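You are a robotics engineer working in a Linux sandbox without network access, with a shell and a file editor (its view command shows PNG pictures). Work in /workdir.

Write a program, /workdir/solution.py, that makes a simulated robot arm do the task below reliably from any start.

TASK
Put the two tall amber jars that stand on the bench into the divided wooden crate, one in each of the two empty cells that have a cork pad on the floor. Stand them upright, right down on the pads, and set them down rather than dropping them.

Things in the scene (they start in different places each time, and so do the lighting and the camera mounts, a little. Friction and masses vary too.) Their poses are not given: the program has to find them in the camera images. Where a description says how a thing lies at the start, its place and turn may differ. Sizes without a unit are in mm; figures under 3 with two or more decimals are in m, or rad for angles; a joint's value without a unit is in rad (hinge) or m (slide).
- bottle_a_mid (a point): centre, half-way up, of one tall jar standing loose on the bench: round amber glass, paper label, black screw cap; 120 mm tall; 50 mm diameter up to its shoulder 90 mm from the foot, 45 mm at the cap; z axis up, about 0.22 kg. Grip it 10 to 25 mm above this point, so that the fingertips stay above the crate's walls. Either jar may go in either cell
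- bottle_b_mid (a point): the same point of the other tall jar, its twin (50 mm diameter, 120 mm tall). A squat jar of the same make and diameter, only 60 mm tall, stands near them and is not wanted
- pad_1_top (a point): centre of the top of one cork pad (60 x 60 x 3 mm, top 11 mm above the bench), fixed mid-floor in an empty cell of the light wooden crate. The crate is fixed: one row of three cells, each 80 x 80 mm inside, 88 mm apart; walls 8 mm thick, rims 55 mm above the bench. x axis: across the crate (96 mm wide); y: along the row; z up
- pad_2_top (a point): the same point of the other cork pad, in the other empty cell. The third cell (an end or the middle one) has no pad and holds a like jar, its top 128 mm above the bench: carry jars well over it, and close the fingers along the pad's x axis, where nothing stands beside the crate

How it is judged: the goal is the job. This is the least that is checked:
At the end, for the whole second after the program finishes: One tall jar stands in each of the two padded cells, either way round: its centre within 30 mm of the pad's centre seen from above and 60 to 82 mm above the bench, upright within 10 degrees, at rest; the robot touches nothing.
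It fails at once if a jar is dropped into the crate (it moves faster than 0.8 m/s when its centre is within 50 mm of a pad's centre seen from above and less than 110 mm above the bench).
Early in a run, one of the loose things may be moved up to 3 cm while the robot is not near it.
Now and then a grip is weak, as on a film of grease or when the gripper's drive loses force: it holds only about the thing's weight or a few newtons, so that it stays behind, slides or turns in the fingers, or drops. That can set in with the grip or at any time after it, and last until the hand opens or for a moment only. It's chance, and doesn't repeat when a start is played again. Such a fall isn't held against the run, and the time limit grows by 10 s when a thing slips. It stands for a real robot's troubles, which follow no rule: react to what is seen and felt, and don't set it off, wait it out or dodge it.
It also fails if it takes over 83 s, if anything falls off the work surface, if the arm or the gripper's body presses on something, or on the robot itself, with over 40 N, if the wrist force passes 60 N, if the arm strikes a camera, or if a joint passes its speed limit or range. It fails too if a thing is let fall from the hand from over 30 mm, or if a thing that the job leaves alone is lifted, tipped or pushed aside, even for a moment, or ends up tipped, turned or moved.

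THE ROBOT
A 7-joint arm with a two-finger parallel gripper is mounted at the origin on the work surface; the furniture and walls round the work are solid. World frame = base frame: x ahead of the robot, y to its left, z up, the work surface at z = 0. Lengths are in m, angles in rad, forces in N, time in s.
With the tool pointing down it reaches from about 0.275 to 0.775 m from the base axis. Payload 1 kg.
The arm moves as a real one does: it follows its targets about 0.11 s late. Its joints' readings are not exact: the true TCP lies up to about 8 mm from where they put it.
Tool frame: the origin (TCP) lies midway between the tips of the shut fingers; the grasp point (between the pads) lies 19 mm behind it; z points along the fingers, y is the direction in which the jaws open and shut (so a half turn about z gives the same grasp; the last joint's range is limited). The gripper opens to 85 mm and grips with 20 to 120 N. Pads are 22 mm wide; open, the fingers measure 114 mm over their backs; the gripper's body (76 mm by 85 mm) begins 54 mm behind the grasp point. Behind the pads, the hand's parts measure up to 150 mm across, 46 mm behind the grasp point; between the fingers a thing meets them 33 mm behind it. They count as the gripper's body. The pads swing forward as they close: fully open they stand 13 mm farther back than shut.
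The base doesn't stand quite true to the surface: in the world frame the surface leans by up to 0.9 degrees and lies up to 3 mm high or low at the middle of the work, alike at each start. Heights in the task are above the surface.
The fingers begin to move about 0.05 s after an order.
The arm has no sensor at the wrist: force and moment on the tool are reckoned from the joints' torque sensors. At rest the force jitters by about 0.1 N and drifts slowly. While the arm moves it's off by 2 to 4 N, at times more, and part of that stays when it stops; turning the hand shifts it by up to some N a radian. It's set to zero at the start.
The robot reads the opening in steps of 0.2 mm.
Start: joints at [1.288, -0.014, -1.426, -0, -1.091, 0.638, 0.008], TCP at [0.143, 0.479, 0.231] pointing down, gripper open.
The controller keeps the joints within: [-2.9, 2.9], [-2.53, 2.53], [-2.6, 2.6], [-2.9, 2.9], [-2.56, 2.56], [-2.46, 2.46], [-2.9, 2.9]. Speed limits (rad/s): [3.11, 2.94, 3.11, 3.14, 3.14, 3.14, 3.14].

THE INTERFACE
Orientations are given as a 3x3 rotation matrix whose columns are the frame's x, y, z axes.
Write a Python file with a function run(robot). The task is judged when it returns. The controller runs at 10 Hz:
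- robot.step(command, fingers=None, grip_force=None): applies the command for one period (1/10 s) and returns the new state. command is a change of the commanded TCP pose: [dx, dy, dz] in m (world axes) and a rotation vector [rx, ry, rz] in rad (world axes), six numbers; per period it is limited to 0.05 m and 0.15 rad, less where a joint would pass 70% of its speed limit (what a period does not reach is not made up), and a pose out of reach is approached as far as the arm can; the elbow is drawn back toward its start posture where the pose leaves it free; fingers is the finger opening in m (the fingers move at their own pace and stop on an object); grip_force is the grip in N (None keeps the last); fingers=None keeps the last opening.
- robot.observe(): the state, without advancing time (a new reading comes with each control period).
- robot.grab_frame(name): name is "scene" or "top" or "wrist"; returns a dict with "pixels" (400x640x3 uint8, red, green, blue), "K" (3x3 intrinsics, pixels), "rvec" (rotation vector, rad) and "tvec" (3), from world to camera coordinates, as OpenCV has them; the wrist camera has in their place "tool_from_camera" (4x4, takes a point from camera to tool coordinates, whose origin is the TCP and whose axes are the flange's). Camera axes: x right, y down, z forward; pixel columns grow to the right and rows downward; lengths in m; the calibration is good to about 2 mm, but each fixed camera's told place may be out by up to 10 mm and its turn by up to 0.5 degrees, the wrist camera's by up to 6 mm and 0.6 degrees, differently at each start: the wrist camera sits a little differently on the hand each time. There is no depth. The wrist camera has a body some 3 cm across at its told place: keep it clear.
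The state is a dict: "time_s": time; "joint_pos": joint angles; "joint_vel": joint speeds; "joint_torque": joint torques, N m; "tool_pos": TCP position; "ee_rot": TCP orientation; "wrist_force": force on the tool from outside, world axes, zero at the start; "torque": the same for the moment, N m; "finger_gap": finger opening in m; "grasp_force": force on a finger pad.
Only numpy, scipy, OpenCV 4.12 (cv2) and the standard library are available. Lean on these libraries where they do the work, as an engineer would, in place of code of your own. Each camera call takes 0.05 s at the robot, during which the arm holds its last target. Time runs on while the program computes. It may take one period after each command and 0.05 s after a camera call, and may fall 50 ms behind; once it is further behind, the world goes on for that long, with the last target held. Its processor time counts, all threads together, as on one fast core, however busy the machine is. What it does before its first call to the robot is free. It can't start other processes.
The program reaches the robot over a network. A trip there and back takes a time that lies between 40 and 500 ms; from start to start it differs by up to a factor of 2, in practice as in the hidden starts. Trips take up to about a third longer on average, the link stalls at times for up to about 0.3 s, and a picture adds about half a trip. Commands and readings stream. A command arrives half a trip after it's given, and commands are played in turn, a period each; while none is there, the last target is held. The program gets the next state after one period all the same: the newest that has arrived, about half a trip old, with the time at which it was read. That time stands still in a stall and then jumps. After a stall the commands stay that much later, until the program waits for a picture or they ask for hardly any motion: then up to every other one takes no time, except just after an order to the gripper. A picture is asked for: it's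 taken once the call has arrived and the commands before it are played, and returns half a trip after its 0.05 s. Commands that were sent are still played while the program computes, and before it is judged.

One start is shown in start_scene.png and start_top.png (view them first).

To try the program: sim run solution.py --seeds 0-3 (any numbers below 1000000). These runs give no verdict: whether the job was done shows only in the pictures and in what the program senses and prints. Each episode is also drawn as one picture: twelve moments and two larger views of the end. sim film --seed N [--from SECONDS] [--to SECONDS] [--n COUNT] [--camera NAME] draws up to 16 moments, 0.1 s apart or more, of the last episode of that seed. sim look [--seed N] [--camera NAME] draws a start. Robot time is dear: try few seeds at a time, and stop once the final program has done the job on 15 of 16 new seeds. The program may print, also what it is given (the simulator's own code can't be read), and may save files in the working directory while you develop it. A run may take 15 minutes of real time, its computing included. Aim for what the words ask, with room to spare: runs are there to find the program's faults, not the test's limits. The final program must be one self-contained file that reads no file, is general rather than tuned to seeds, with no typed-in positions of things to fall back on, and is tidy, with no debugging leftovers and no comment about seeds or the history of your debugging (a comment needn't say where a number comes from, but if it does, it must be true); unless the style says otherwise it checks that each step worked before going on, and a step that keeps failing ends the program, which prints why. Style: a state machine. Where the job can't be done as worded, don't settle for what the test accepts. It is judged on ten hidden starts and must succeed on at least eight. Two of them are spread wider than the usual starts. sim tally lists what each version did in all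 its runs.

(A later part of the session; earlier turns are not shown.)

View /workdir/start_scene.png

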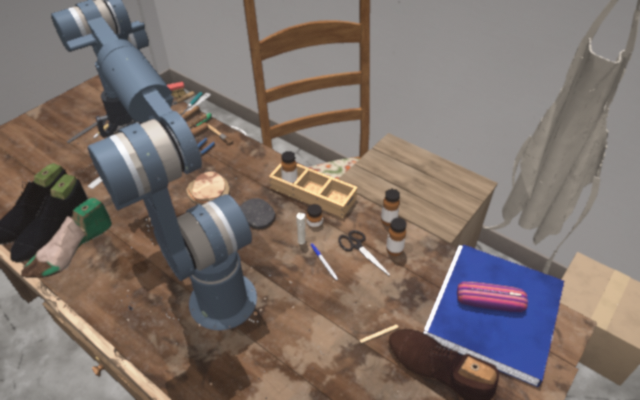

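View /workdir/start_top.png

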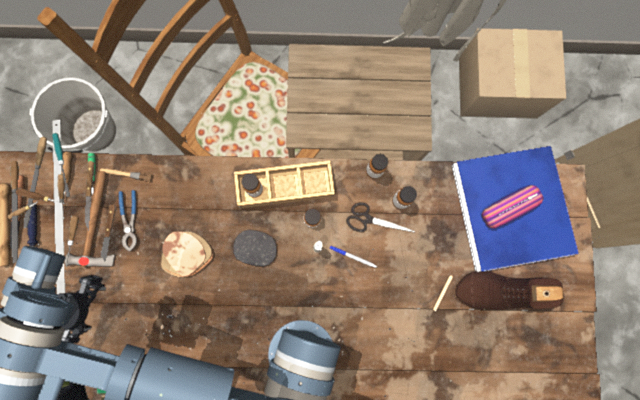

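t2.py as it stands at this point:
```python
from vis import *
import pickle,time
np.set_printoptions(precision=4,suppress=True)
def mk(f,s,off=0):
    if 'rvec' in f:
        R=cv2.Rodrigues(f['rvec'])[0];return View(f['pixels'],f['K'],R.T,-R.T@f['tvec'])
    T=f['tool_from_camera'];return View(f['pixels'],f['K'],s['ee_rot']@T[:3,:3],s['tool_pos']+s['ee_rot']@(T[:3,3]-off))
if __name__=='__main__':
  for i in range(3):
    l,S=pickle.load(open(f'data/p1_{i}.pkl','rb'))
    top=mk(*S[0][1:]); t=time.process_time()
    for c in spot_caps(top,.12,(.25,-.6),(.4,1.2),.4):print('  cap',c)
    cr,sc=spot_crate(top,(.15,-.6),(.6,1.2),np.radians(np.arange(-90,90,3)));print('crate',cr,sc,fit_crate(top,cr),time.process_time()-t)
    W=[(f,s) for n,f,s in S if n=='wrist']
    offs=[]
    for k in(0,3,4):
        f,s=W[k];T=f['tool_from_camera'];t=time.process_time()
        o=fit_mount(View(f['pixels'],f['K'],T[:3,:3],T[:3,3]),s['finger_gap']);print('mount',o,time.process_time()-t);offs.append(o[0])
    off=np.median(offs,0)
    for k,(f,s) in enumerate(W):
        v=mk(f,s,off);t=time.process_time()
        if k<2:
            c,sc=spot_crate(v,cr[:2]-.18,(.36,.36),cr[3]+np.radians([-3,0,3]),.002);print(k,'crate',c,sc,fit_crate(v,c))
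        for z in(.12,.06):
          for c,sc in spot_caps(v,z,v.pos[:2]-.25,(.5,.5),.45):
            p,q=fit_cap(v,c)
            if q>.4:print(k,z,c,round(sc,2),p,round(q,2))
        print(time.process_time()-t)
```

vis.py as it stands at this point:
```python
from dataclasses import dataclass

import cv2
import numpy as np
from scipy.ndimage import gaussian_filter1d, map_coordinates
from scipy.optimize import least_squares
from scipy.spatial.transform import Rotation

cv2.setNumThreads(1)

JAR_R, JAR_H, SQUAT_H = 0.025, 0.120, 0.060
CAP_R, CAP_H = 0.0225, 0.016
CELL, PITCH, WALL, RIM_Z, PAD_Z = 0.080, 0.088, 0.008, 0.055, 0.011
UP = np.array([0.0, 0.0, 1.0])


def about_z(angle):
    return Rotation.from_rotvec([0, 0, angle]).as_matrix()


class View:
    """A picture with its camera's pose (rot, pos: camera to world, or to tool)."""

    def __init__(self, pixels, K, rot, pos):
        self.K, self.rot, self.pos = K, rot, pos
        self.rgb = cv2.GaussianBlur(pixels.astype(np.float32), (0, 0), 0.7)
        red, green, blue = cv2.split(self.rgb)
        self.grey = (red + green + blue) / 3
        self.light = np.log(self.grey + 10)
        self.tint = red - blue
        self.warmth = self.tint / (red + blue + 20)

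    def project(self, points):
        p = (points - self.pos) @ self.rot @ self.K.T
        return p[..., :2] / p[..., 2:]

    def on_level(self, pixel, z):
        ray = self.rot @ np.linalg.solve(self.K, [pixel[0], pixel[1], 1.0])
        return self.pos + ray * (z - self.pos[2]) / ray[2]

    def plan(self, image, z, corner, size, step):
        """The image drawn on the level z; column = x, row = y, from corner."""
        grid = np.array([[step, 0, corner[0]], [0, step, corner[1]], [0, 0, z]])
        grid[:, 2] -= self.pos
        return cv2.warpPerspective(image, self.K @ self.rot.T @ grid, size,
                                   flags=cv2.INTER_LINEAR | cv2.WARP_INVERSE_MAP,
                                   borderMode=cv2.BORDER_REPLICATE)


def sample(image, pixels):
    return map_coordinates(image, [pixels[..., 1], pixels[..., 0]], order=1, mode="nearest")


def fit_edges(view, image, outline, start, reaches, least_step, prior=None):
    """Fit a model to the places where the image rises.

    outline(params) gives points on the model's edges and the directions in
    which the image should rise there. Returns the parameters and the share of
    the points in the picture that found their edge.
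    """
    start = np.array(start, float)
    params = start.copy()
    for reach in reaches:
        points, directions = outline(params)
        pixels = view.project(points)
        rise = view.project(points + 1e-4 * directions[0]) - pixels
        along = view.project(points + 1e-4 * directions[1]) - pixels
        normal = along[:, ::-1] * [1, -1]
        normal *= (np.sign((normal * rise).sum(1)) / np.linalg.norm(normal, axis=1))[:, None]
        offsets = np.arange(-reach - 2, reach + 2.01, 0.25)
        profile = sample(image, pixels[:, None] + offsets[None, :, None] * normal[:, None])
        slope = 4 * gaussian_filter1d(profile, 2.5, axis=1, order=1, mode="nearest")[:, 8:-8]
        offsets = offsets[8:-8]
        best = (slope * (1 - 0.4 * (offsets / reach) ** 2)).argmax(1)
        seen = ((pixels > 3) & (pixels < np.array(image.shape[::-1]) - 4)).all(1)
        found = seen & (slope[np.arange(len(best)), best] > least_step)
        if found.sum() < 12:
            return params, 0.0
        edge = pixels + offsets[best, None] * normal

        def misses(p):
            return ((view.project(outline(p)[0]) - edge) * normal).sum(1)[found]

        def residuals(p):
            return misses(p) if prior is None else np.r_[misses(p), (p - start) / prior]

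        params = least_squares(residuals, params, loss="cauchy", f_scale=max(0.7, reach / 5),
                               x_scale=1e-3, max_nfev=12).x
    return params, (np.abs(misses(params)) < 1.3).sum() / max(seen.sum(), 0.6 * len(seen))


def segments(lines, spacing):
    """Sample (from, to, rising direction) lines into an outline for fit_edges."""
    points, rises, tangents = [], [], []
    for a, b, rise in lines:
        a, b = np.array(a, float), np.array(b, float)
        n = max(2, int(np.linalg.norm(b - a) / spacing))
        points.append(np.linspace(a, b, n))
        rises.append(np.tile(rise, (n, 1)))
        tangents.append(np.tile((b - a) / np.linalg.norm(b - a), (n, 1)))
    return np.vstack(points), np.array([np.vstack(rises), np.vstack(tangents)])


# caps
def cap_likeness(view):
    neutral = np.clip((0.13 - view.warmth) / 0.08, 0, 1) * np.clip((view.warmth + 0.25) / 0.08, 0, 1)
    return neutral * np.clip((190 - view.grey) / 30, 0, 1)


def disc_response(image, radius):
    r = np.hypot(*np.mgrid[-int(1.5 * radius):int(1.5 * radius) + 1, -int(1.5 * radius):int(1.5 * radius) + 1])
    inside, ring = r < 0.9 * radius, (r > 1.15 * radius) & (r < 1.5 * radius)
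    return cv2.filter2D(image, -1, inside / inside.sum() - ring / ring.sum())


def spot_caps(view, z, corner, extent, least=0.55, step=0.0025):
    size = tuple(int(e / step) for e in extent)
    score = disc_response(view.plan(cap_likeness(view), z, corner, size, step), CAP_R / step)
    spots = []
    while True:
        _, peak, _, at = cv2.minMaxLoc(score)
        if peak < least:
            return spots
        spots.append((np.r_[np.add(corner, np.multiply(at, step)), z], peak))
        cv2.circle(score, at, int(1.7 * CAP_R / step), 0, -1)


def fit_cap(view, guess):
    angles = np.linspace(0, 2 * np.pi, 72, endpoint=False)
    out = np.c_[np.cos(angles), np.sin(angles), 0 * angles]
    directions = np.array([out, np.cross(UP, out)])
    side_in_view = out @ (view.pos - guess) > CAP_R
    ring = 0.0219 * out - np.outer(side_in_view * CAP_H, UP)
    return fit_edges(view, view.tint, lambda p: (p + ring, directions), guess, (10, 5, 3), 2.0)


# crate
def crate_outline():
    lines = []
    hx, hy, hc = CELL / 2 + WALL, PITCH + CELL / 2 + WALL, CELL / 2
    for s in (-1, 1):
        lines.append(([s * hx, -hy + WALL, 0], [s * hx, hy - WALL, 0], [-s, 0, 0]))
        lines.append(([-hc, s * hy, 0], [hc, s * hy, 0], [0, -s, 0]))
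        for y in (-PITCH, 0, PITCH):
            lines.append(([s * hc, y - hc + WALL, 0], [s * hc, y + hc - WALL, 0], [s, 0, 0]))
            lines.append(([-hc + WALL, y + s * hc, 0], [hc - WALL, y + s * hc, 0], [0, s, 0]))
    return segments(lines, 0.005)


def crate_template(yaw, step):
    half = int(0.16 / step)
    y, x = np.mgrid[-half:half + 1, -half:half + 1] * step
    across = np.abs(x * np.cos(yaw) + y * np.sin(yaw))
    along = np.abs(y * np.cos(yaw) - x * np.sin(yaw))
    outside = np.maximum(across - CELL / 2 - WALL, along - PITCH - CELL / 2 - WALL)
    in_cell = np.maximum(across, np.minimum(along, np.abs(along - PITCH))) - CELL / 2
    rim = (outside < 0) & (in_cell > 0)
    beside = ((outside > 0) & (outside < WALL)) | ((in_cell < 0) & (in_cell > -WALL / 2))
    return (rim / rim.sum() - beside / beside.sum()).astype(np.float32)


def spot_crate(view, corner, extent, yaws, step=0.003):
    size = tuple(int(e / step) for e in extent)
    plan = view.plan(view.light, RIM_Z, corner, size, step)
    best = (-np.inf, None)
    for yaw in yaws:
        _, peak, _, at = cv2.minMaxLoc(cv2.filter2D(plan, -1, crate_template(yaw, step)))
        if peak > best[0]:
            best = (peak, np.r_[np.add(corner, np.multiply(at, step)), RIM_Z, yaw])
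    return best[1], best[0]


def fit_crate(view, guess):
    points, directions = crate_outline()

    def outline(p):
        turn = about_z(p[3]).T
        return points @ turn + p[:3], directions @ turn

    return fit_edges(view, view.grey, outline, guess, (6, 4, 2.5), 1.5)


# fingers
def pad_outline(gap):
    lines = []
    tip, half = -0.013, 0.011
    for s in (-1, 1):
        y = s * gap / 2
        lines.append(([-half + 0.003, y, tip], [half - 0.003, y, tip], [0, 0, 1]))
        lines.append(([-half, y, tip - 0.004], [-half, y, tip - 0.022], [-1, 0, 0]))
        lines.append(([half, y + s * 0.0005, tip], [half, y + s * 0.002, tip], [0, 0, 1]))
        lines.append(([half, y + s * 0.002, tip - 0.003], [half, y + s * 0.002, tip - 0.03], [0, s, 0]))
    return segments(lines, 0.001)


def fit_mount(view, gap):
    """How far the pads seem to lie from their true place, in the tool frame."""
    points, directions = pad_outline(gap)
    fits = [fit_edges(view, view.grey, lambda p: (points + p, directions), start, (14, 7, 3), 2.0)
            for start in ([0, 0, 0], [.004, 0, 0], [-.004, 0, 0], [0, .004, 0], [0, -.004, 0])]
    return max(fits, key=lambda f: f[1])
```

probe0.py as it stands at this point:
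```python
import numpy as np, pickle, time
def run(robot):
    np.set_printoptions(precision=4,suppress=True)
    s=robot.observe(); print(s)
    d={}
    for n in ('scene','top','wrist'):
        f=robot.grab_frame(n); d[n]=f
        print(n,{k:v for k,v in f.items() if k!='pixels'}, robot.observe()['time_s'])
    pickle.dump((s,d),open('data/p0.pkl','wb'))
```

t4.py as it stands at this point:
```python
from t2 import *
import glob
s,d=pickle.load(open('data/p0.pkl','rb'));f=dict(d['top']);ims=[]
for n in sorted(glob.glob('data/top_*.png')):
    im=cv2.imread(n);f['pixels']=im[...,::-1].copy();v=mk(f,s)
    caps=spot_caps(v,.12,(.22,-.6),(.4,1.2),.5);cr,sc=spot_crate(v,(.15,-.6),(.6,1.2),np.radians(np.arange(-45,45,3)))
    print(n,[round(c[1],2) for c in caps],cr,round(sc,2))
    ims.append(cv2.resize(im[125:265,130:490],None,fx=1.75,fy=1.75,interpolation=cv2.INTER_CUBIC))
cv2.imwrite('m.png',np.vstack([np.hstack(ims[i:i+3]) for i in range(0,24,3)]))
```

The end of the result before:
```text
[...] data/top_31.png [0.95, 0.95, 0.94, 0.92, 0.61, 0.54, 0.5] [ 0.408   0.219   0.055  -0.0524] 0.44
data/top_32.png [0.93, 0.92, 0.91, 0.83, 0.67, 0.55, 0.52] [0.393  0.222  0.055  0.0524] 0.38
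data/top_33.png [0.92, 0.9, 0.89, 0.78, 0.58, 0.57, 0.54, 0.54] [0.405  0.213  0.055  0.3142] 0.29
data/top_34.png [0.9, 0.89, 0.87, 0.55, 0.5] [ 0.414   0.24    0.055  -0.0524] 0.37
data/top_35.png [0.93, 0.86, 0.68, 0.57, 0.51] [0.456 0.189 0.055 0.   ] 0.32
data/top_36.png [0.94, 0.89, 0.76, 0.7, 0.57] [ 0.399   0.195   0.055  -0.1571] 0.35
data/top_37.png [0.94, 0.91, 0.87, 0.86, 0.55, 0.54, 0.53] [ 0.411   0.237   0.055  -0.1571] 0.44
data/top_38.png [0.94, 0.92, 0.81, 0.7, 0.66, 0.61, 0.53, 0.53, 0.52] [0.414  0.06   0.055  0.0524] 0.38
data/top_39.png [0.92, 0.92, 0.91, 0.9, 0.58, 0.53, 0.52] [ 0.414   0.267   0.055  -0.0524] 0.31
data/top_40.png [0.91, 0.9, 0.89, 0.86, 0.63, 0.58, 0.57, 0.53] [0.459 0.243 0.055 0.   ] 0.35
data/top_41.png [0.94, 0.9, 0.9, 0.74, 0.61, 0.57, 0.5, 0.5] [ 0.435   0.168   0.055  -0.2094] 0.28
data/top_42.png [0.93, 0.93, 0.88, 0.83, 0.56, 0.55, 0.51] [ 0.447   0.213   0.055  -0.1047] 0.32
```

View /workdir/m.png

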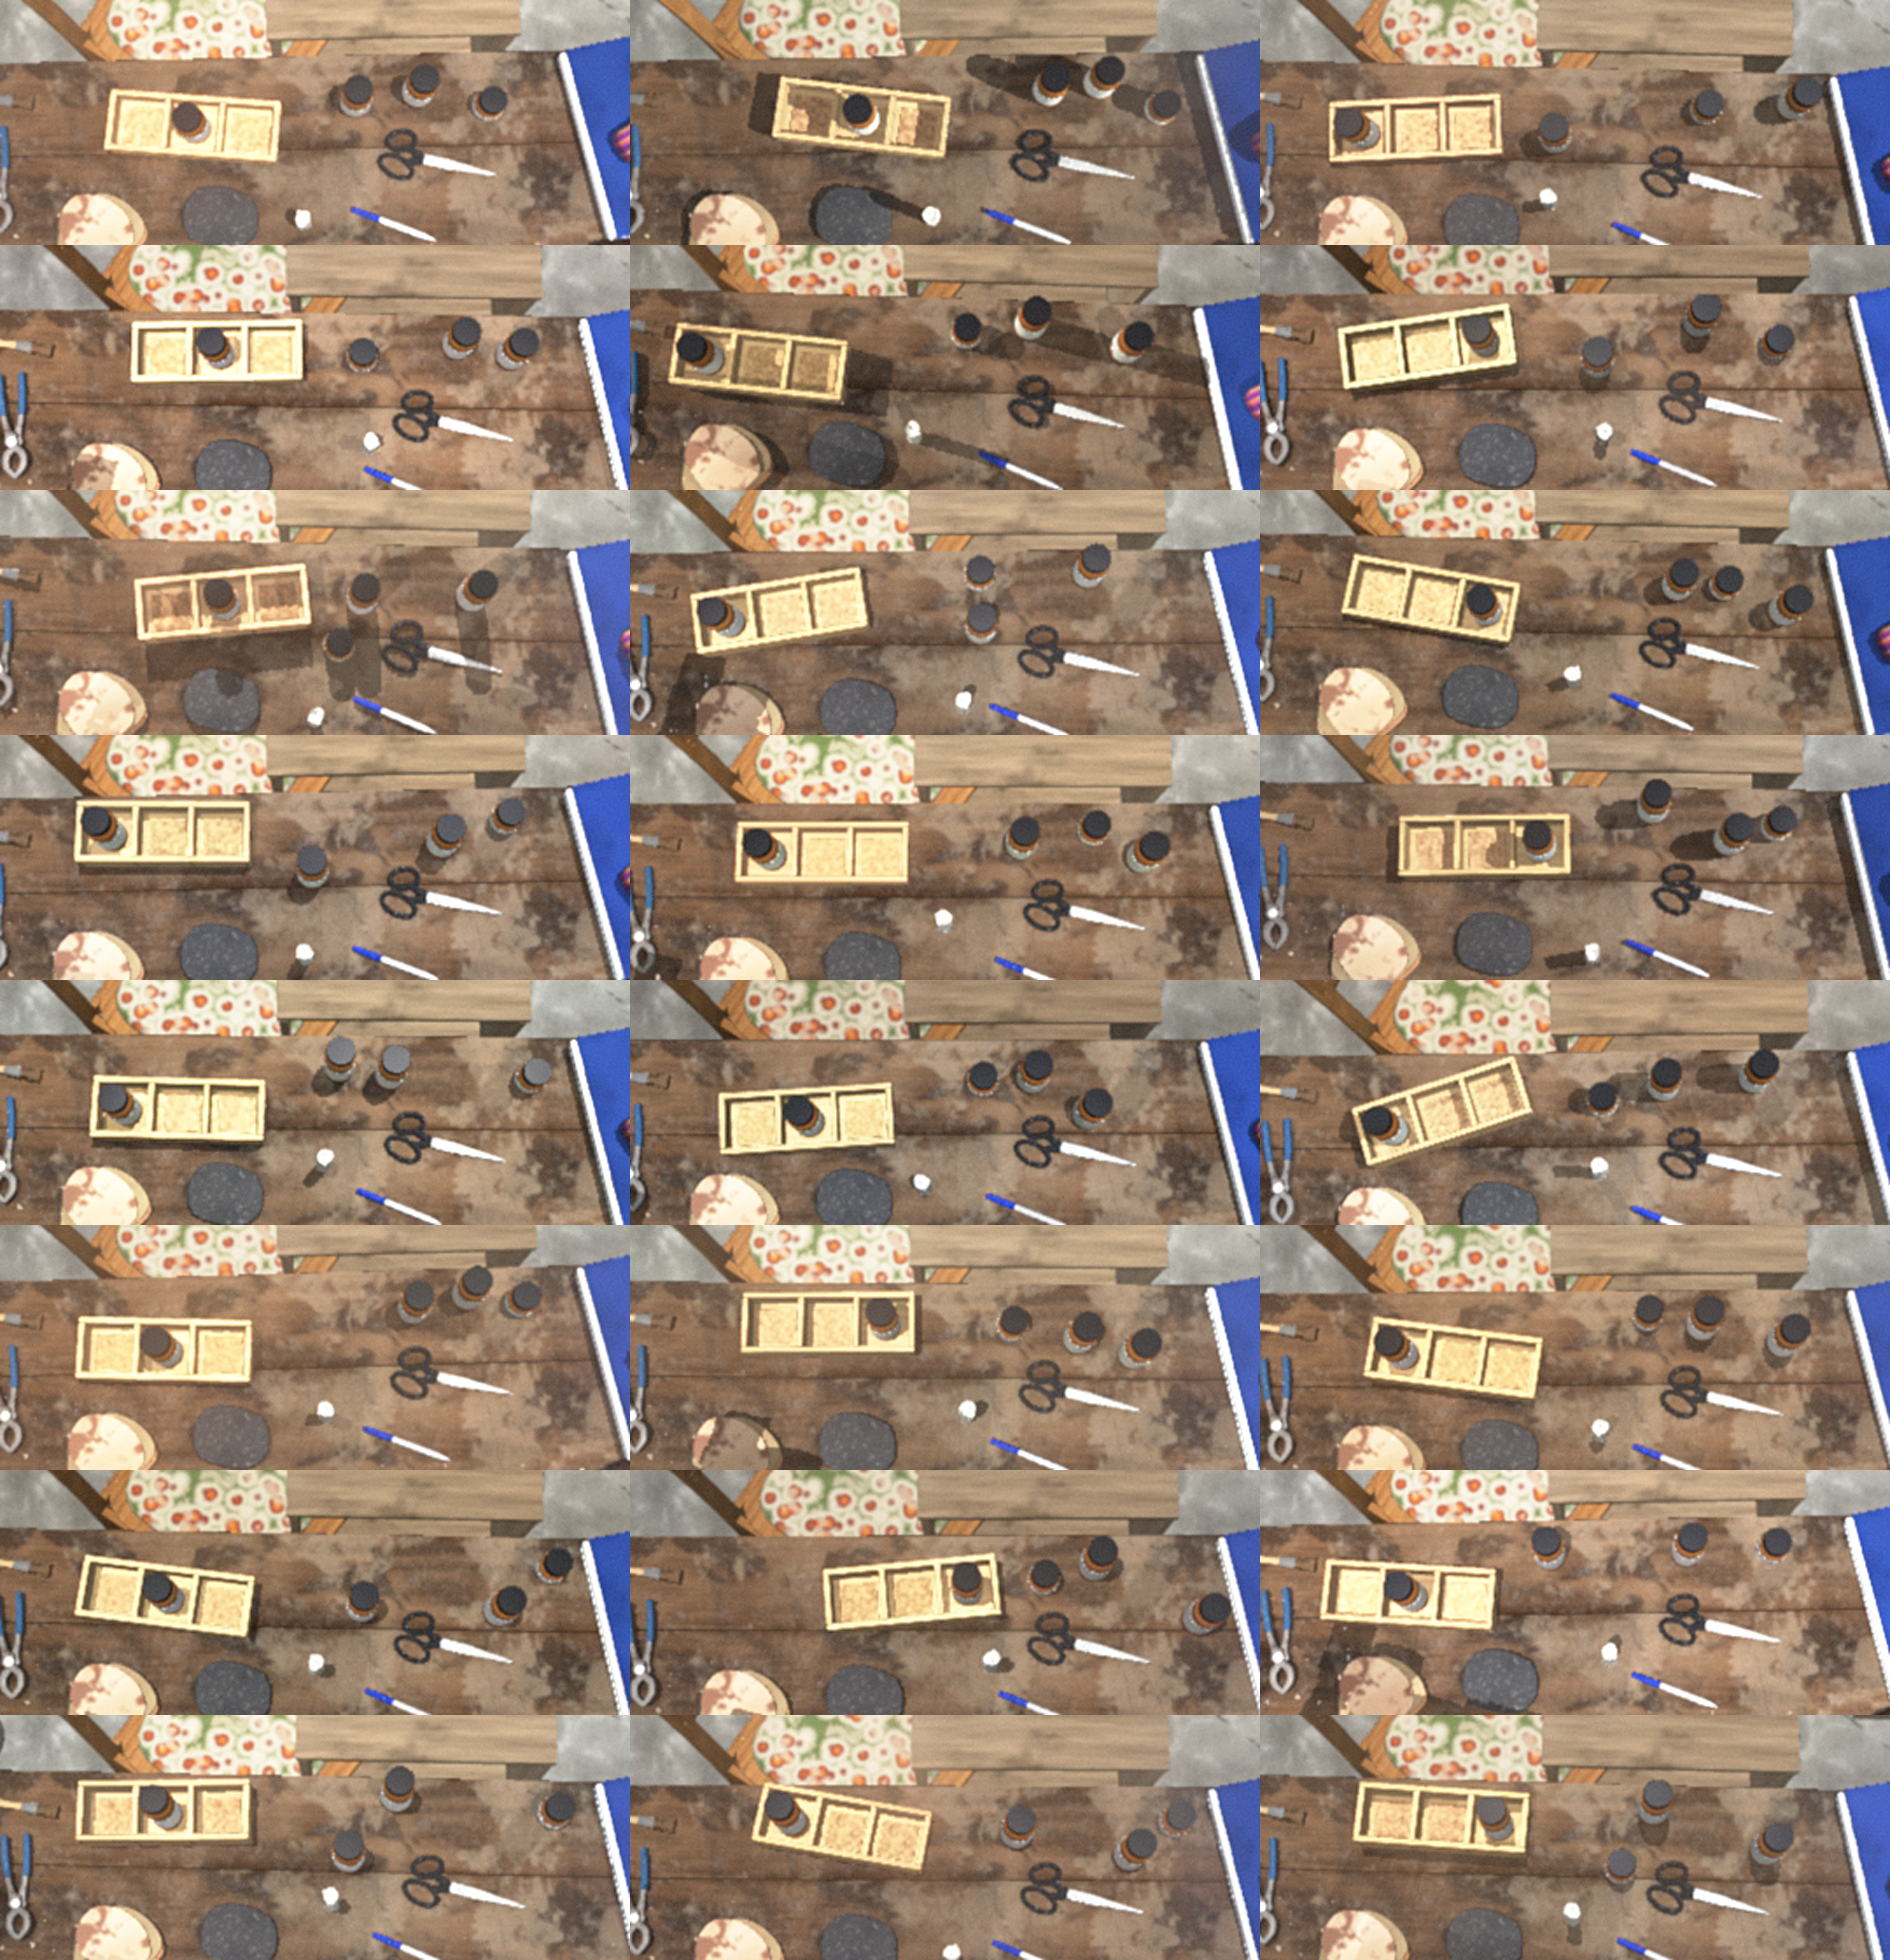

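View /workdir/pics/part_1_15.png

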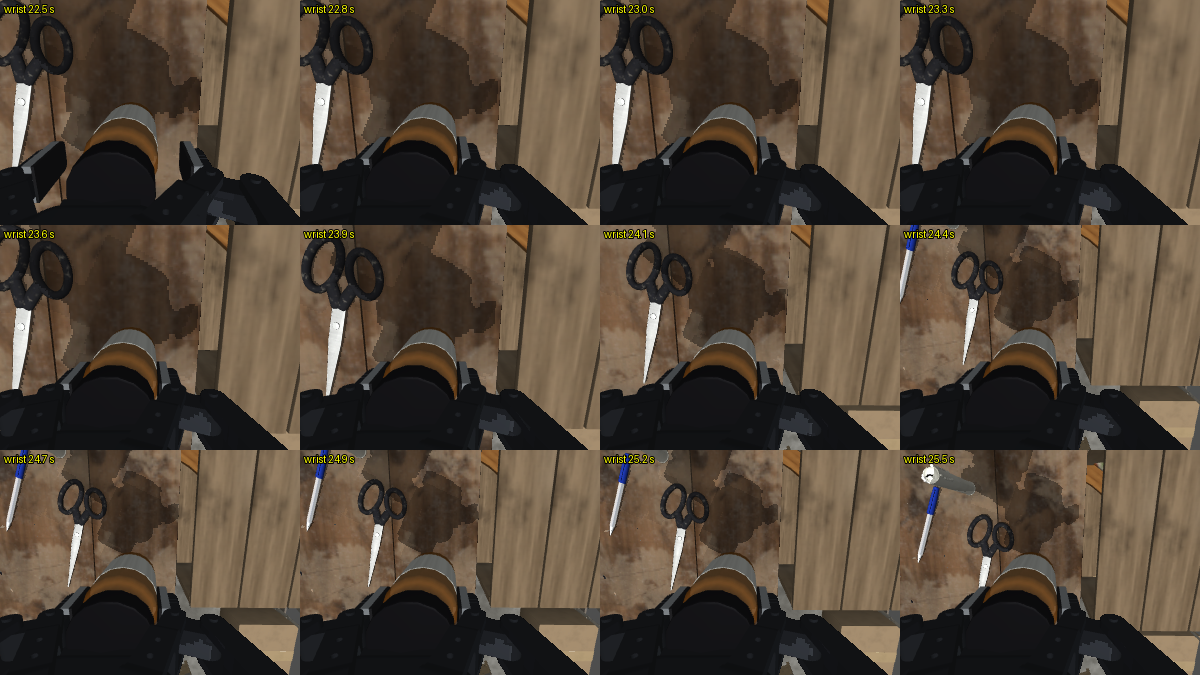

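```bash
cd /workdir; sim film --seed 14 --from 22.8 --to 25.0 --n 12 --camera wrist; python3 - <<'E'
s=open('vis.py').read()
a=s.index('def cap_likeness');b=s.index('def fit_cap')
s=s[:a]+'''def spot_caps(view, z, corner, extent, least=0.6, step=0.0025):
    """Dark, evenly coloured discs on the level z with warmer colours all round."""
    size = tuple(int(e / step) for e in extent)
    warmth, grey = (view.plan(image, z, corner, size, step) for image in (view.warmth, view.grey))
    radius = CAP_R / step
    disc = cv2.getStructuringElement(cv2.MORPH_ELLIPSE, (2 * int(0.75 * radius) + 1,) * 2)
    disc = disc / disc.sum()
    inside = cv2.filter2D(warmth, -1, disc)
    spread = np.sqrt(np.abs(cv2.filter2D(warmth ** 2, -1, disc) - inside ** 2))
    score = np.zeros_like(warmth)
    angles = np.linspace(0, 2 * np.pi, 24, endpoint=False)
    for angle in angles:
        shift = np.round(1.25 * radius * np.array([np.cos(angle), np.sin(angle)])).astype(int)
        score += np.clip((np.roll(warmth, shift, (0, 1)) - inside) / 0.07, 0, 1) / len(angles)
    score -= 6 * np.maximum(spread - 0.015, 0)
    score *= (np.abs(inside) < 0.17) & (cv2.filter2D(grey, -1, disc) < 170)
    score = cv2.GaussianBlur(score, (0, 0), 0.8)
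    spots = []
    while True:
        _, peak, _, at = cv2.minMaxLoc(score)
        if peak < least:
            return spots
        spots.append((np.r_[np.add(corner, np.multiply(at, step)), z], peak))
        cv2.circle(score, at, int(1.7 * radius), 0, -1)


'''+s[b:]
open('vis.py','w').write(s)
E
python3 t4.py
```

View /workdir/pics/part_2_14.png

```text
picture: /workdir/pics/part_2_14.png
data/top_10.png [1.0, 1.0, 0.99, 0.72, 0.68, 0.66, 0.65, 0.64, 0.63, 0.62, 0.52, 0.52, 0.51, 0.5] [ 0.411   0.195   0.055  -0.1047] 0.27
data/top_20.png [1.0, 0.99, 0.99, 0.99, 0.73, 0.72, 0.7, 0.63, 0.62, 0.61, 0.61, 0.61, 0.61, 0.61, 0.59, 0.59, 0.58, 0.57, 0.55, 0.54, 0.53, 0.51, 0.5] [ 0.423   0.135   0.055  -0.1571] 0.37
data/top_21.png [1.0, 1.0, 1.0, 0.99, 0.73, 0.7, 0.69, 0.65, 0.64, 0.62, 0.62, 0.62, 0.61, 0.56, 0.56, 0.55, 0.54, 0.54, 0.53, 0.52, 0.51, 0.51, 0.5] [0.408  0.252  0.055  0.0524] 0.33
data/top_22.png [1.0, 0.99, 0.99, 0.98, 0.65, 0.63, 0.62, 0.59, 0.59, 0.59, 0.56, 0.56, 0.56, 0.55, 0.55, 0.54, 0.54, 0.53, 0.52, 0.51] [0.441 0.159 0.055 0.   ] 0.28
data/top_23.png [0.99, 0.99, 0.99, 0.97, 0.94, 0.79, 0.71, 0.7, 0.69, 0.69, 0.68, 0.65, 0.64, 0.63, 0.61, 0.6, 0.59, 0.58, 0.57, 0.55, 0.54, 0.5, 0.5] [ 0.426   0.294   0.055  -0.1047] 0.43
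data/top_24.png [1.0, 1.0, 0.99, 0.98, 0.89, 0.75, 0.68, 0.67, 0.67, 0.65, 0.63, 0.63, 0.62, 0.62, 0.59, 0.57, 0.56, 0.56, 0.55, 0.55, 0.55, 0.55, 0.54, 0.54, 0.52, 0.52, 0.51, 0.51, 0.5] [0.45   0.237  0.055  0.1571] 0.41
data/top_25.png [1.0, 1.0, 0.97, 0.88, 0.79, 0.69, 0.66, 0.64, 0.64, 0.63, 0.62, 0.6, 0.59, 0.58, 0.58, 0.56, 0.56, 0.52, 0.5] [0.432  0.15   0.055  0.0524] 0.33
data/top_26.png [1.0, 1.0, 0.99, 0.99, 0.69, 0.68, 0.64, 0.64, 0.61, 0.58, 0.58, 0.58, 0.57, 0.57, 0.55, 0.54, 0.53, 0.53, 0.53, 0.52, 0.51, 0.5] [0.42   0.264  0.055  0.1571] 0.34
data/top_27.png [1.0, 0.99, 0.99, 0.97, 0.94, 0.8, 0.68, 0.67, 0.65, 0.65, 0.62, 0.61, 0.58, 0.56, 0.54, 0.53, 0.52, 0.51, 0.51] [ 0.438   0.228   0.055  -0.2094] 0.4
data/top_28.png [1.0, 1.0, 1.0, 1.0, 0.71, 0.67, 0.65, 0.65, 0.64, 0.64, 0.61, 0.58, 0.56, 0.55, 0.55, 0.55, 0.55, 0.54, 0.54, 0.53, 0.52, 0.52] [0.459 0.243 0.055 0.   ] 0.37
data/top_29.png [1.0, 0.99, 0.98, 0.98, 0.68, 0.66, 0.64, 0.63, 0.62, 0.61, 0.59, 0.59, 0.59, 0.57, 0.57, 0.56, 0.53, 0.53, 0.52, 0.52, 0.51] [0.423 0.198 0.055 0.   ] 0.28
data/top_30.png [1.0, 0.99, 0.99, 0.98, 0.86, 0.8, 0.7, 0.68, 0.63, 0.62, 0.62, 0.61, 0.6, 0.59, 0.59, 0.57, 0.57, 0.57, 0.56, 0.54, 0.53, 0.53, 0.52, 0.51, 0.5, 0.5, 0.5, 0.5] [0.435 0.147 0.055 0.   ] 0.34
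data/top_31.png [1.0, 1.0, 1.0, 1.0, 0.67, 0.66, 0.65, 0.65, 0.63, 0.62, 0.62, 0.6, 0.58, 0.57, 0.57, 0.57, 0.55, 0.55, 0.52] [ 0.408   0.219   0.055  -0.0524] 0.44
data/top_32.png [0.99, 0.99, 0.99, 0.98, 0.68, 0.67, 0.67, 0.66, 0.66, 0.65, 0.63, 0.57, 0.57, 0.57, 0.57, 0.56, 0.55, 0.54, 0.54, 0.53, 0.53, 0.52, 0.52, 0.51, 0.51] [0.393  0.222  0.055  0.0524] 0.38
data/top_33.png [1.0, 0.99, 0.99, 0.98, 0.71, 0.7, 0.65, 0.64, 0.64, 0.64, 0.63, 0.63, 0.63, 0.62, 0.62, 0.61, 0.58, 0.58, 0.57, 0.57, 0.55, 0.55, 0.53, 0.52, 0.52, 0.52, 0.51, 0.51, 0.51] [0.405  0.213  0.055  0.3142] 0.29
data/top_34.png [1.0, 1.0, 1.0, 0.79, 0.77, 0.67, 0.64, 0.64, 0.62, 0.62, 0.57, 0.57, 0.56, 0.55, 0.55, 0.54, 0.53, 0.53, 0.52, 0.5] [ 0.414   0.24    0.055  -0.0524] 0.37
data/top_35.png [1.0, 1.0, 0.99, 0.94, 0.73, 0.7, 0.69, 0.66, 0.65, 0.64, 0.64, 0.62, 0.58, 0.57, 0.56, 0.54, 0.54, 0.51, 0.51, 0.51] [0.456 0.189 0.055 0.   ] 0.32
data/top_36.png [1.0, 1.0, 0.99, 0.99, 0.68, 0.63, 0.62, 0.61, 0.6, 0.59, 0.59, 0.59, 0.59, 0.57, 0.57, 0.56, 0.53, 0.53, 0.52, 0.52, 0.51, 0.5] [ 0.399   0.195   0.055  -0.1571] 0.35
data/top_37.png [1.0, 0.99, 0.99, 0.99, 0.7, 0.69, 0.69, 0.67, 0.64, 0.63, 0.61, 0.6, 0.59, 0.59, 0.57, 0.57, 0.56, 0.55, 0.54, 0.53, 0.52, 0.52, 0.51, 0.51] [ 0.411   0.237   0.055  -0.1571] 0.44
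data/top_38.png [1.0, 0.99, 0.96, 0.93, 0.73, 0.69, 0.66, 0.65, 0.64, 0.63, 0.63, 0.62, 0.61, 0.59, 0.59, 0.58, 0.58, 0.58, 0.58, 0.56, 0.56, 0.53, 0.52, 0.52, 0.51, 0.51] [0.414  0.06   0.055  0.0524] 0.38
data/top_39.png [1.0, 0.99, 0.99, 0.99, 0.73, 0.69, 0.62, 0.62, 0.61, 0.58, 0.58, 0.57, 0.55, 0.54, 0.52, 0.51] [ 0.414   0.267   0.055  -0.0524] 0.31
data/top_40.png [1.0, 1.0, 1.0, 0.99, 0.71, 0.7, 0.66, 0.65, 0.64, 0.62, 0.59, 0.59, 0.59, 0.57, 0.57, 0.55, 0.54, 0.52, 0.51, 0.51, 0.5] [0.459 0.243 0.055 0.   ] 0.35
data/top_41.png [1.0, 1.0, 1.0, 0.97, 0.68, 0.64, 0.64, 0.63, 0.62, 0.62, 0.61, 0.61, 0.6, 0.58, 0.57, 0.57, 0.56, 0.55, 0.55, 0.54, 0.53, 0.52, 0.52, 0.51] [ 0.435   0.168   0.055  -0.2094] 0.28
data/top_42.png [1.0, 1.0, 1.0, 0.99, 0.71, 0.7, 0.66, 0.65, 0.64, 0.64, 0.63, 0.61, 0.6, 0.59, 0.57, 0.57, 0.57, 0.55, 0.55, 0.55, 0.55, 0.54, 0.53, 0.53] [ 0.447   0.213   0.055  -0.1047] 0.32
```

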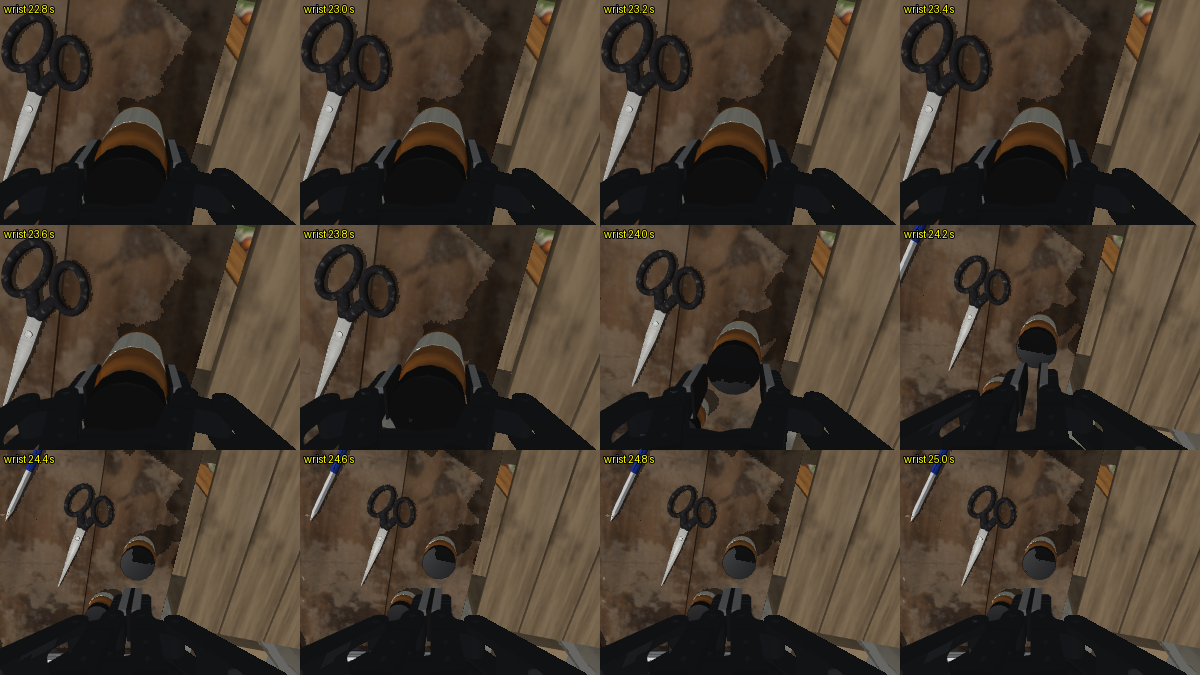

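```bash
cd /workdir; cat > t5.py <<'E'
from t2 import *
tiles=[]
for r in range(6):
    log=pickle.load(open(f'data/r_{r:03d}.pkl','rb'));F=[e[2:] for e in log if e[0]=='frame']
    f,s=F[1];T=f['tool_from_camera'];off,_=fit_mount(View(f['pixels'],f['K'],T[:3,:3],T[:3,3]),s['finger_gap'])
    k=next(i for i in range(len(F)) if F[i][1]['finger_gap']<.06)
    f,s=F[k];v=View(f['pixels'],f['K'],T[:3,:3],T[:3,3]-off)
    out=[]
    for R in(.025,.022):
        h=np.arange(-.01,.125,.00025);a=np.linspace(-1.2,1.2,150)+.2
        P=np.stack(np.broadcast_arrays(R*np.cos(a)[None],R*np.sin(a)[None],.064-h[:,None]),-1)
        px=v.project(P).astype(np.float32);im=cv2.remap(f['pixels'][...,::-1].copy(),px,None,cv2.INTER_CUBIC)
        t=sample(v.tint,px)[:,60:90].mean(1);g=gaussian_filter1d(t,3,order=1)
        from scipy.signal import find_peaks
        print(r,R,[(round(h[i]*1000,1),round(g[i],1)) for i in find_peaks(abs(g),height=.8)[0]])
        out.append(im[::-1])
    tiles.append(np.hstack(out))
    print([ (v.rgb[tuple(v.project(np.array([.025,0.005,.064-h])).astype(int)[::-1])]).round() for h in (.04,.075,.09,.11)])
cv2.imwrite('m.png',np.hstack(tiles))
E
python3 t5.py | sed 's/np.float..//g'
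```

View /workdir/m.png

```text
0 0.025 [((13.0), (1.1)), ((21.8), (-2.8)), ((72.0), (4.8)), ((89.3), (1.3)), ((110.5), (-8.4))]
0 0.022 [((0.3), (1.1)), ((9.8), (-2.7)), ((63.0), (4.6)), ((81.8), (1.2)), ((104.3), (-8.3))]
[array([200., 199., 194.], dtype=float32), array([172., 142., 118.], dtype=float32), array([137.,  84.,  44.], dtype=float32), array([150.,  92.,  48.], dtype=float32)]
1 0.025 [((13.0), (1.5)), ((22.5), (-3.2)), ((72.3), (6.6)), ((90.0), (1.2)), ((111.0), (-10.4))]
1 0.022 [((0.3), (1.4)), ((10.3), (-3.1)), ((63.3), (6.3)), ((82.5), (1.1)), ((104.8), (-10.0))]
[array([237., 236., 228.], dtype=float32), array([196., 146., 107.], dtype=float32), array([174., 107.,  58.], dtype=float32), array([186., 114.,  62.], dtype=float32)]
2 0.025 [((23.8), (-1.6)), ((73.0), (2.6)), ((90.3), (1.3)), ((104.0), (-0.9)), ((111.5), (-6.0))]
2 0.022 [((10.3), (-1.5)), ((63.5), (2.5)), ((81.8), (1.2)), ((96.3), (-0.8)), ((104.8), (-5.8))]
[array([152., 150., 145.], dtype=float32), array([116.,  94.,  73.], dtype=float32), array([108.,  73.,  42.], dtype=float32), array([117.,  77.,  43.], dtype=float32)]
3 0.025 [((14.3), (1.5)), ((24.3), (-2.4)), ((73.8), (4.3)), ((91.3), (1.3)), ((105.0), (-0.9)), ((112.5), (-7.8))]
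3 0.022 [((0.5), (1.4)), ((11.5), (-2.3)), ((64.3), (4.1)), ((83.3), (1.2)), ((97.8), (-0.9)), ((106.0), (-7.5))]
[array([211., 205., 204.], dtype=float32), array([226., 213., 205.], dtype=float32), array([153., 107.,  71.], dtype=float32), array([184., 124.,  78.], dtype=float32)]
4 0.025 [((22.0), (-1.5)), ((70.0), (2.5)), ((87.3), (1.1)), ((102.5), (-1.0)), ((108.8), (-4.9))]
4 0.022 [((9.0), (-1.5)), ((60.5), (2.4)), ((79.0), (1.0)), ((95.3), (-0.9)), ((102.0), (-4.7))]
[array([157., 155., 151.], dtype=float32), array([118.,  88.,  63.], dtype=float32), array([139., 100.,  67.], dtype=float32), array([96., 71., 53.], dtype=float32)]
5 0.025 [((12.8), (1.3)), ((22.8), (-1.8)), ((71.5), (3.0)), ((89.5), (0.9)), ((106.0), (-1.0)), ((110.5), (-6.0))]
5 0.022 [((-0.5), (1.3)), ((10.3), (-1.7)), ((62.5), (2.8)), ((81.5), (0.8)), ((99.5), (-1.0)), ((104.0), (-5.8))]
[array([183., 178., 169.], dtype=float32), array([146., 111.,  86.], dtype=float32), array([141.,  95.,  62.], dtype=float32), array([137.,  92.,  60.], dtype=float32)]
```

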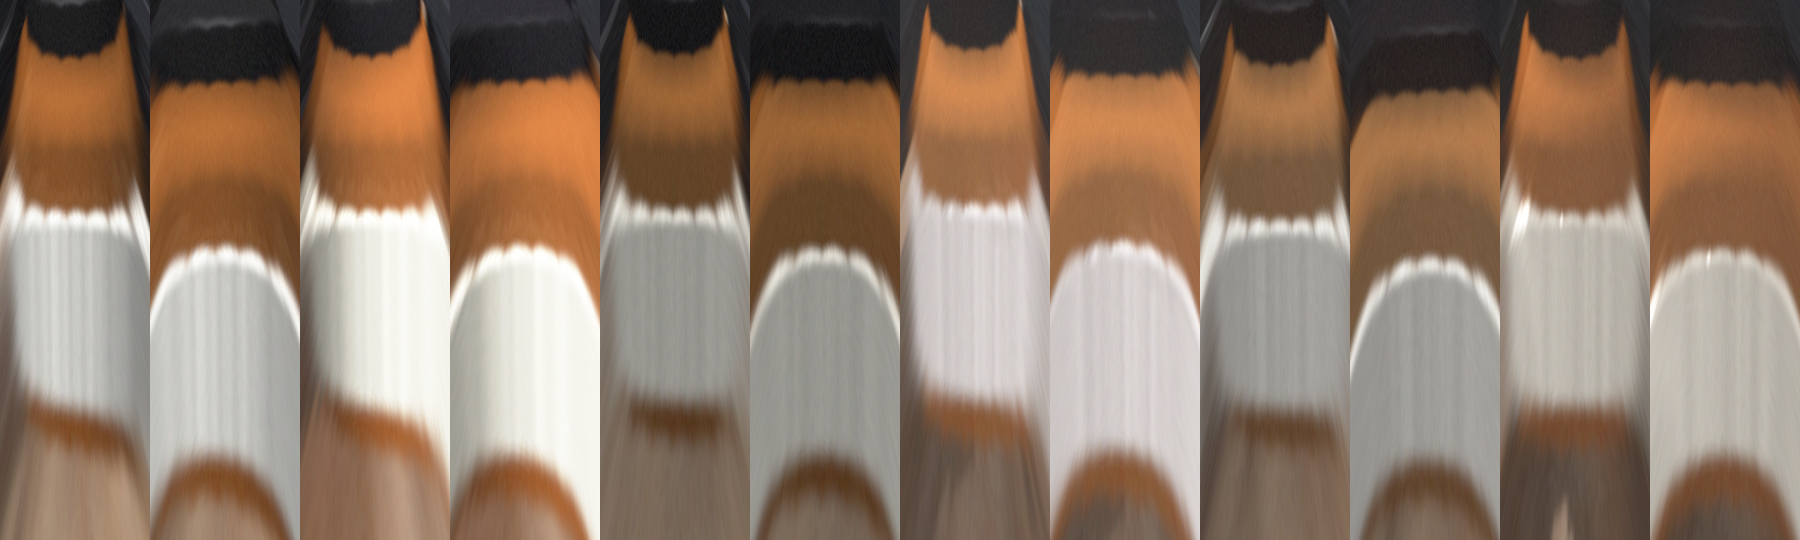

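```bash
cd /workdir; sed -i 's/np.abs(inside) < 0.17/np.abs(inside) < 0.25/' vis.py; cat > t6.py <<'E'
from t2 import *
import glob
s,d=pickle.load(open('data/p0.pkl','rb'));f=dict(d['top']);ims=[]
for n in sorted(glob.glob('data/top_*.png')):
    im=cv2.imread(n);f['pixels']=im[...,::-1].copy();v=mk(f,s)
    caps=spot_caps(v,.12,(.2,-.65),(.5,1.3),.78);print(n,end=' ')
    for c,q in caps:
        u=v.project(c).round().astype(int);w=v.warmth[max(u[1]-14,0):u[1]+15,max(u[0]-14,0):u[0]+15]
        print(f"({c[0]:.2f},{c[1]:.2f} q{q:.2f} g{sample(v.grey,u[None])[0]:.0f} w{sample(v.warmth,u[None])[0]:.2f} a{w.max():.2f})",end=' ')
    print()
l,S=pickle.load(open('data/p1_0.pkl','rb'));W=[mk(f,s) for n,f,s in S if n=='wrist']
for z in(.1,.12,.13,.14,.15):print(z,W[2].on_level((100,74),z),W[4].on_level((45,320),z))
for r in range(6):
    log=pickle.load(open(f'data/r_{r:03d}.pkl','rb'));st=[e for e in log if e[0]=='step']
    for i,e in enumerate(st):
        if e[2].get('fingers')==0:print(r,[ (x[3]['wrist_force']-e[3]['wrist_force']).round(1).tolist() for x in st[i+2:i+10:2]])
E
python3 t6.py
```

```text
data/top_10.png (0.45,-0.06 q1.00 g84 w0.04 a0.42) (0.47,-0.16 q1.00 g79 w0.02 a0.42) (0.43,-0.26 q0.99 g80 w0.01 a0.39) (0.23,0.64 q0.96 g113 w-0.11 a0.23) (0.23,0.52 q0.79 g138 w0.03 a0.25) 
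data/top_20.png (0.47,-0.16 q1.00 g52 w-0.01 a0.44) (0.48,-0.24 q0.99 g57 w0.02 a0.43) (0.43,-0.33 q0.99 g75 w0.03 a0.28) (0.43,0.14 q0.99 g54 w-0.02 a0.48) (0.22,0.64 q0.98 g151 w-0.13 a0.20) (0.23,0.52 q0.81 g106 w0.02 a0.22) 
data/top_21.png (0.41,0.34 q1.00 g86 w0.06 a0.40) (0.40,0.04 q1.00 g88 w0.02 a0.36) (0.44,-0.34 q1.00 g80 w-0.03 a0.40) (0.43,-0.19 q0.99 g85 w-0.02 a0.35) (0.23,0.52 q0.81 g169 w0.03 a0.21) 
data/top_22.png (0.44,-0.30 q1.00 g79 w-0.01 a0.47) (0.45,-0.22 q0.99 g81 w-0.01 a0.46) (0.43,-0.07 q0.99 g86 w0.01 a0.38) (0.45,0.16 q0.98 g85 w-0.01 a0.47) 
data/top_23.png (0.45,-0.28 q0.99 g48 w-0.01 a0.50) (0.44,0.38 q0.99 g49 w-0.02 a0.45) (0.49,-0.13 q0.99 g48 w-0.02 a0.49) (0.46,-0.03 q0.97 g48 w-0.02 a0.41) (0.21,0.57 q0.94 g39 w-0.00 a0.32) (0.26,0.53 q0.79 g117 w0.05 a0.23) 
data/top_24.png (0.43,-0.03 q1.00 g94 w0.01 a0.35) (0.49,-0.19 q1.00 g85 w-0.03 a0.46) (0.44,-0.30 q0.99 g80 w-0.02 a0.45) (0.47,0.15 q0.98 g88 w0.04 a0.38) (0.24,0.50 q0.80 g153 w0.04 a0.23) 
data/top_25.png (0.44,-0.24 q1.00 g70 w0.03 a0.36) (0.44,-0.07 q1.00 g76 w0.08 a0.36) (0.36,-0.03 q0.97 g73 w0.09 a0.31) (0.44,0.15 q0.88 g81 w0.12 a0.37) (0.25,0.52 q0.79 g147 w0.04 a0.21) 
data/top_26.png (0.40,-0.05 q1.00 g92 w-0.01 a0.40) (0.48,-0.22 q1.00 g86 w-0.00 a0.43) (0.47,-0.05 q0.99 g87 w0.00 a0.38) (0.41,0.35 q0.99 g78 w-0.00 a0.45) 
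data/top_27.png (0.46,-0.16 q1.00 g65 w-0.02 a0.45) (0.42,-0.33 q0.99 g65 w-0.02 a0.44) (0.43,0.15 q0.99 g61 w-0.02 a0.45) (0.45,-0.23 q0.97 g64 w-0.03 a0.42) (0.21,0.56 q0.90 g48 w-0.05 a0.38) (0.26,0.52 q0.80 g174 w0.04 a0.24) 
data/top_28.png (0.44,-0.20 q1.00 g97 w-0.03 a0.45) (0.40,0.01 q1.00 g93 w-0.02 a0.44) (0.47,-0.29 q1.00 g94 w-0.03 a0.45) (0.46,0.33 q1.00 g71 w-0.03 a0.46) 
data/top_29.png (0.42,-0.30 q1.00 g62 w-0.02 a0.47) (0.44,-0.11 q0.99 g65 w0.01 a0.46) (0.43,0.29 q0.98 g57 w0.00 a0.47) (0.45,-0.22 q0.98 g62 w-0.00 a0.45) (0.22,0.50 q0.78 g142 w0.04 a0.28) 
data/top_30.png (0.45,-0.24 q1.00 g66 w-0.02 a0.42) (0.50,-0.12 q0.99 g60 w0.01 a0.42) (0.46,-0.30 q0.99 g71 w-0.02 a0.40) (0.44,0.06 q0.98 g62 w0.04 a0.41) (0.20,0.64 q0.91 g74 w-0.10 a0.10) (0.21,0.54 q0.83 g68 w-0.03 a0.46) (0.25,0.50 q0.80 g163 w0.03 a0.22) 
data/top_31.png (0.47,-0.11 q1.00 g133 w-0.01 a0.44) (0.48,-0.03 q1.00 g128 w-0.01 a0.44) (0.45,-0.33 q1.00 g128 w-0.01 a0.42) (0.42,0.31 q1.00 g96 w-0.02 a0.46) 
data/top_32.png (0.40,0.22 q0.99 g59 w-0.05 a0.46) (0.46,-0.13 q0.99 g64 w-0.04 a0.45) (0.40,-0.22 q0.99 g66 w-0.05 a0.47) (0.44,-0.05 q0.98 g63 w-0.05 a0.41) (0.23,0.52 q0.79 g126 w0.02 a0.22) 
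data/top_33.png (0.46,-0.28 q1.00 g57 w-0.03 a0.47) (0.45,-0.13 q0.99 g59 w-0.03 a0.45) (0.38,0.30 q0.99 g59 w-0.04 a0.49) (0.41,-0.04 q0.98 g59 w-0.02 a0.36) (0.22,0.63 q0.85 g124 w-0.17 a0.22) 
data/top_34.png (0.50,-0.24 q1.00 g83 w0.05 a0.39) (0.48,-0.15 q1.00 g84 w0.05 a0.40) (0.48,-0.31 q1.00 g85 w0.02 a0.35) (0.23,0.64 q0.90 g99 w-0.07 a0.24) (0.41,0.24 q0.79 g93 w0.13 a0.41) 
data/top_35.png (0.41,-0.29 q1.00 g69 w0.03 a0.39) (0.43,-0.21 q1.00 g70 w0.05 a0.41) (0.44,-0.10 q0.99 g73 w0.06 a0.38) (0.46,0.10 q0.94 g87 w0.11 a0.39) (0.24,0.52 q0.80 g151 w0.03 a0.21) 
data/top_36.png (0.43,-0.32 q1.00 g72 w0.02 a0.41) (0.46,-0.20 q1.00 g73 w0.03 a0.42) (0.42,0.28 q0.99 g71 w0.06 a0.43) (0.46,-0.10 q0.99 g75 w0.04 a0.40) 
data/top_37.png (0.42,0.24 q1.00 g71 w-0.01 a0.44) (0.40,-0.07 q0.99 g68 w-0.01 a0.43) (0.39,-0.29 q0.99 g59 w-0.02 a0.45) (0.44,-0.36 q0.99 g56 w-0.01 a0.45) (0.23,0.51 q0.80 g135 w0.04 a0.27) 
data/top_38.png (0.46,-0.23 q1.00 g63 w0.02 a0.44) (0.43,-0.14 q0.99 g66 w0.03 a0.40) (0.43,-0.03 q0.96 g71 w0.06 a0.42) (0.37,-0.39 q0.93 g65 w-0.02 a0.41) (0.22,0.50 q0.80 g155 w0.03 a0.23) 
data/top_39.png (0.48,-0.17 q1.00 g81 w-0.02 a0.44) (0.48,0.05 q0.99 g83 w-0.02 a0.43) (0.42,0.27 q0.99 g81 w-0.02 a0.44) (0.48,-0.30 q0.99 g78 w-0.03 a0.43) 
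data/top_40.png (0.44,-0.36 q1.00 g77 w0.00 a0.40) (0.49,-0.12 q1.00 g83 w0.03 a0.44) (0.39,-0.04 q1.00 g94 w0.01 a0.40) (0.46,0.24 q0.99 g93 w0.03 a0.43) (0.24,0.49 q0.80 g159 w0.03 a0.21) 
data/top_41.png (0.39,-0.29 q1.00 g87 w0.02 a0.43) (0.43,-0.10 q1.00 g91 w0.02 a0.43) (0.46,0.25 q1.00 g88 w0.02 a0.44) (0.43,-0.35 q0.97 g99 w0.03 a0.29) (0.22,0.51 q0.80 g175 w0.04 a0.23) 
data/top_42.png (0.40,-0.30 q1.00 g90 w-0.01 a0.37) (0.47,-0.12 q1.00 g103 w0.00 a0.39) (0.45,0.13 q1.00 g109 w0.04 a0.37) (0.36,-0.06 q0.99 g101 w0.00 a0.31) (0.23,0.52 q0.81 g189 w0.03 a0.21) 
0.1 [0.3345 0.0363 0.1   ] [0.3278 0.0435 0.1   ]
0.12 [0.3457 0.0345 0.12  ] [0.3408 0.0265 0.12  ]
0.13 [0.3513 0.0336 0.13  ] [0.3474 0.018  0.13  ]
0.14 [0.3569 0.0327 0.14  ] [0.3539 0.0094 0.14  ]
0.15 [0.3625 0.0318 0.15  ] [0.3605 0.0009 0.15  ]
0 [[-0.3, -0.0, 0.2], [-2.0, 1.2, 13.1], [-2.0, 0.8, 13.2], [-2.0, 1.0, 13.1]]
0 [[0.4, 0.3, 0.0], [-2.2, 1.1, 13.9], [-1.9, 1.2, 13.8], [-2.2, 1.0, 13.9]]
1 [[0.6, -0.5, -0.0], [-0.9, -0.5, 13.7], [-1.0, -0.4, 13.6], [-0.8, -0.4, 13.9]]
1 [[-0.3, -0.1, 0.2], [0.4, 0.5, 13.2], [0.7, 0.4, 13.3], [0.5, 0.2, 13.2]]
2 [[0.1, 0.0, -0.3], [-1.3, 0.1, 11.7], [-1.3, -0.1, 11.8], [-1.3, -0.2, 11.8]]
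2 [[0.1, -0.5, 0.0], [-2.4, 0.7, 15.3], [-2.4, 0.8, 15.9], [-1.2, -0.5, -2.1]]
3 [[0.0, -0.2, -0.4], [-1.7, 0.4, 14.5], [-1.5, 0.6, 14.7], [-1.5, 0.5, 14.7]]
3 [[0.1, -0.3, 0.3], [-0.4, -0.6, 12.0], [-0.5, -0.9, 11.4], [-0.6, -0.8, 11.4]]
4 [[0.3, -0.3, 0.0], [-2.0, -0.4, 14.6], [-2.2, -0.1, 14.8], [-2.0, -0.2, 14.8]]
4 [[-0.0, 0.1, 0.2], [-2.3, 1.3, 15.0], [-2.4, 1.4, 15.0], [-2.4, 1.0, 15.4]]
5 [[-0.1, 0.1, -0.3], [-2.5, -0.9, 15.9], [-2.6, -0.9, 15.8], [-2.5, -0.7, 15.9]]
5 [[-0.0, -0.0, -0.1], [-2.4, 1.9, 15.9], [-0.3, 0.7, -0.8], [-0.0, 0.8, -0.6]]
```

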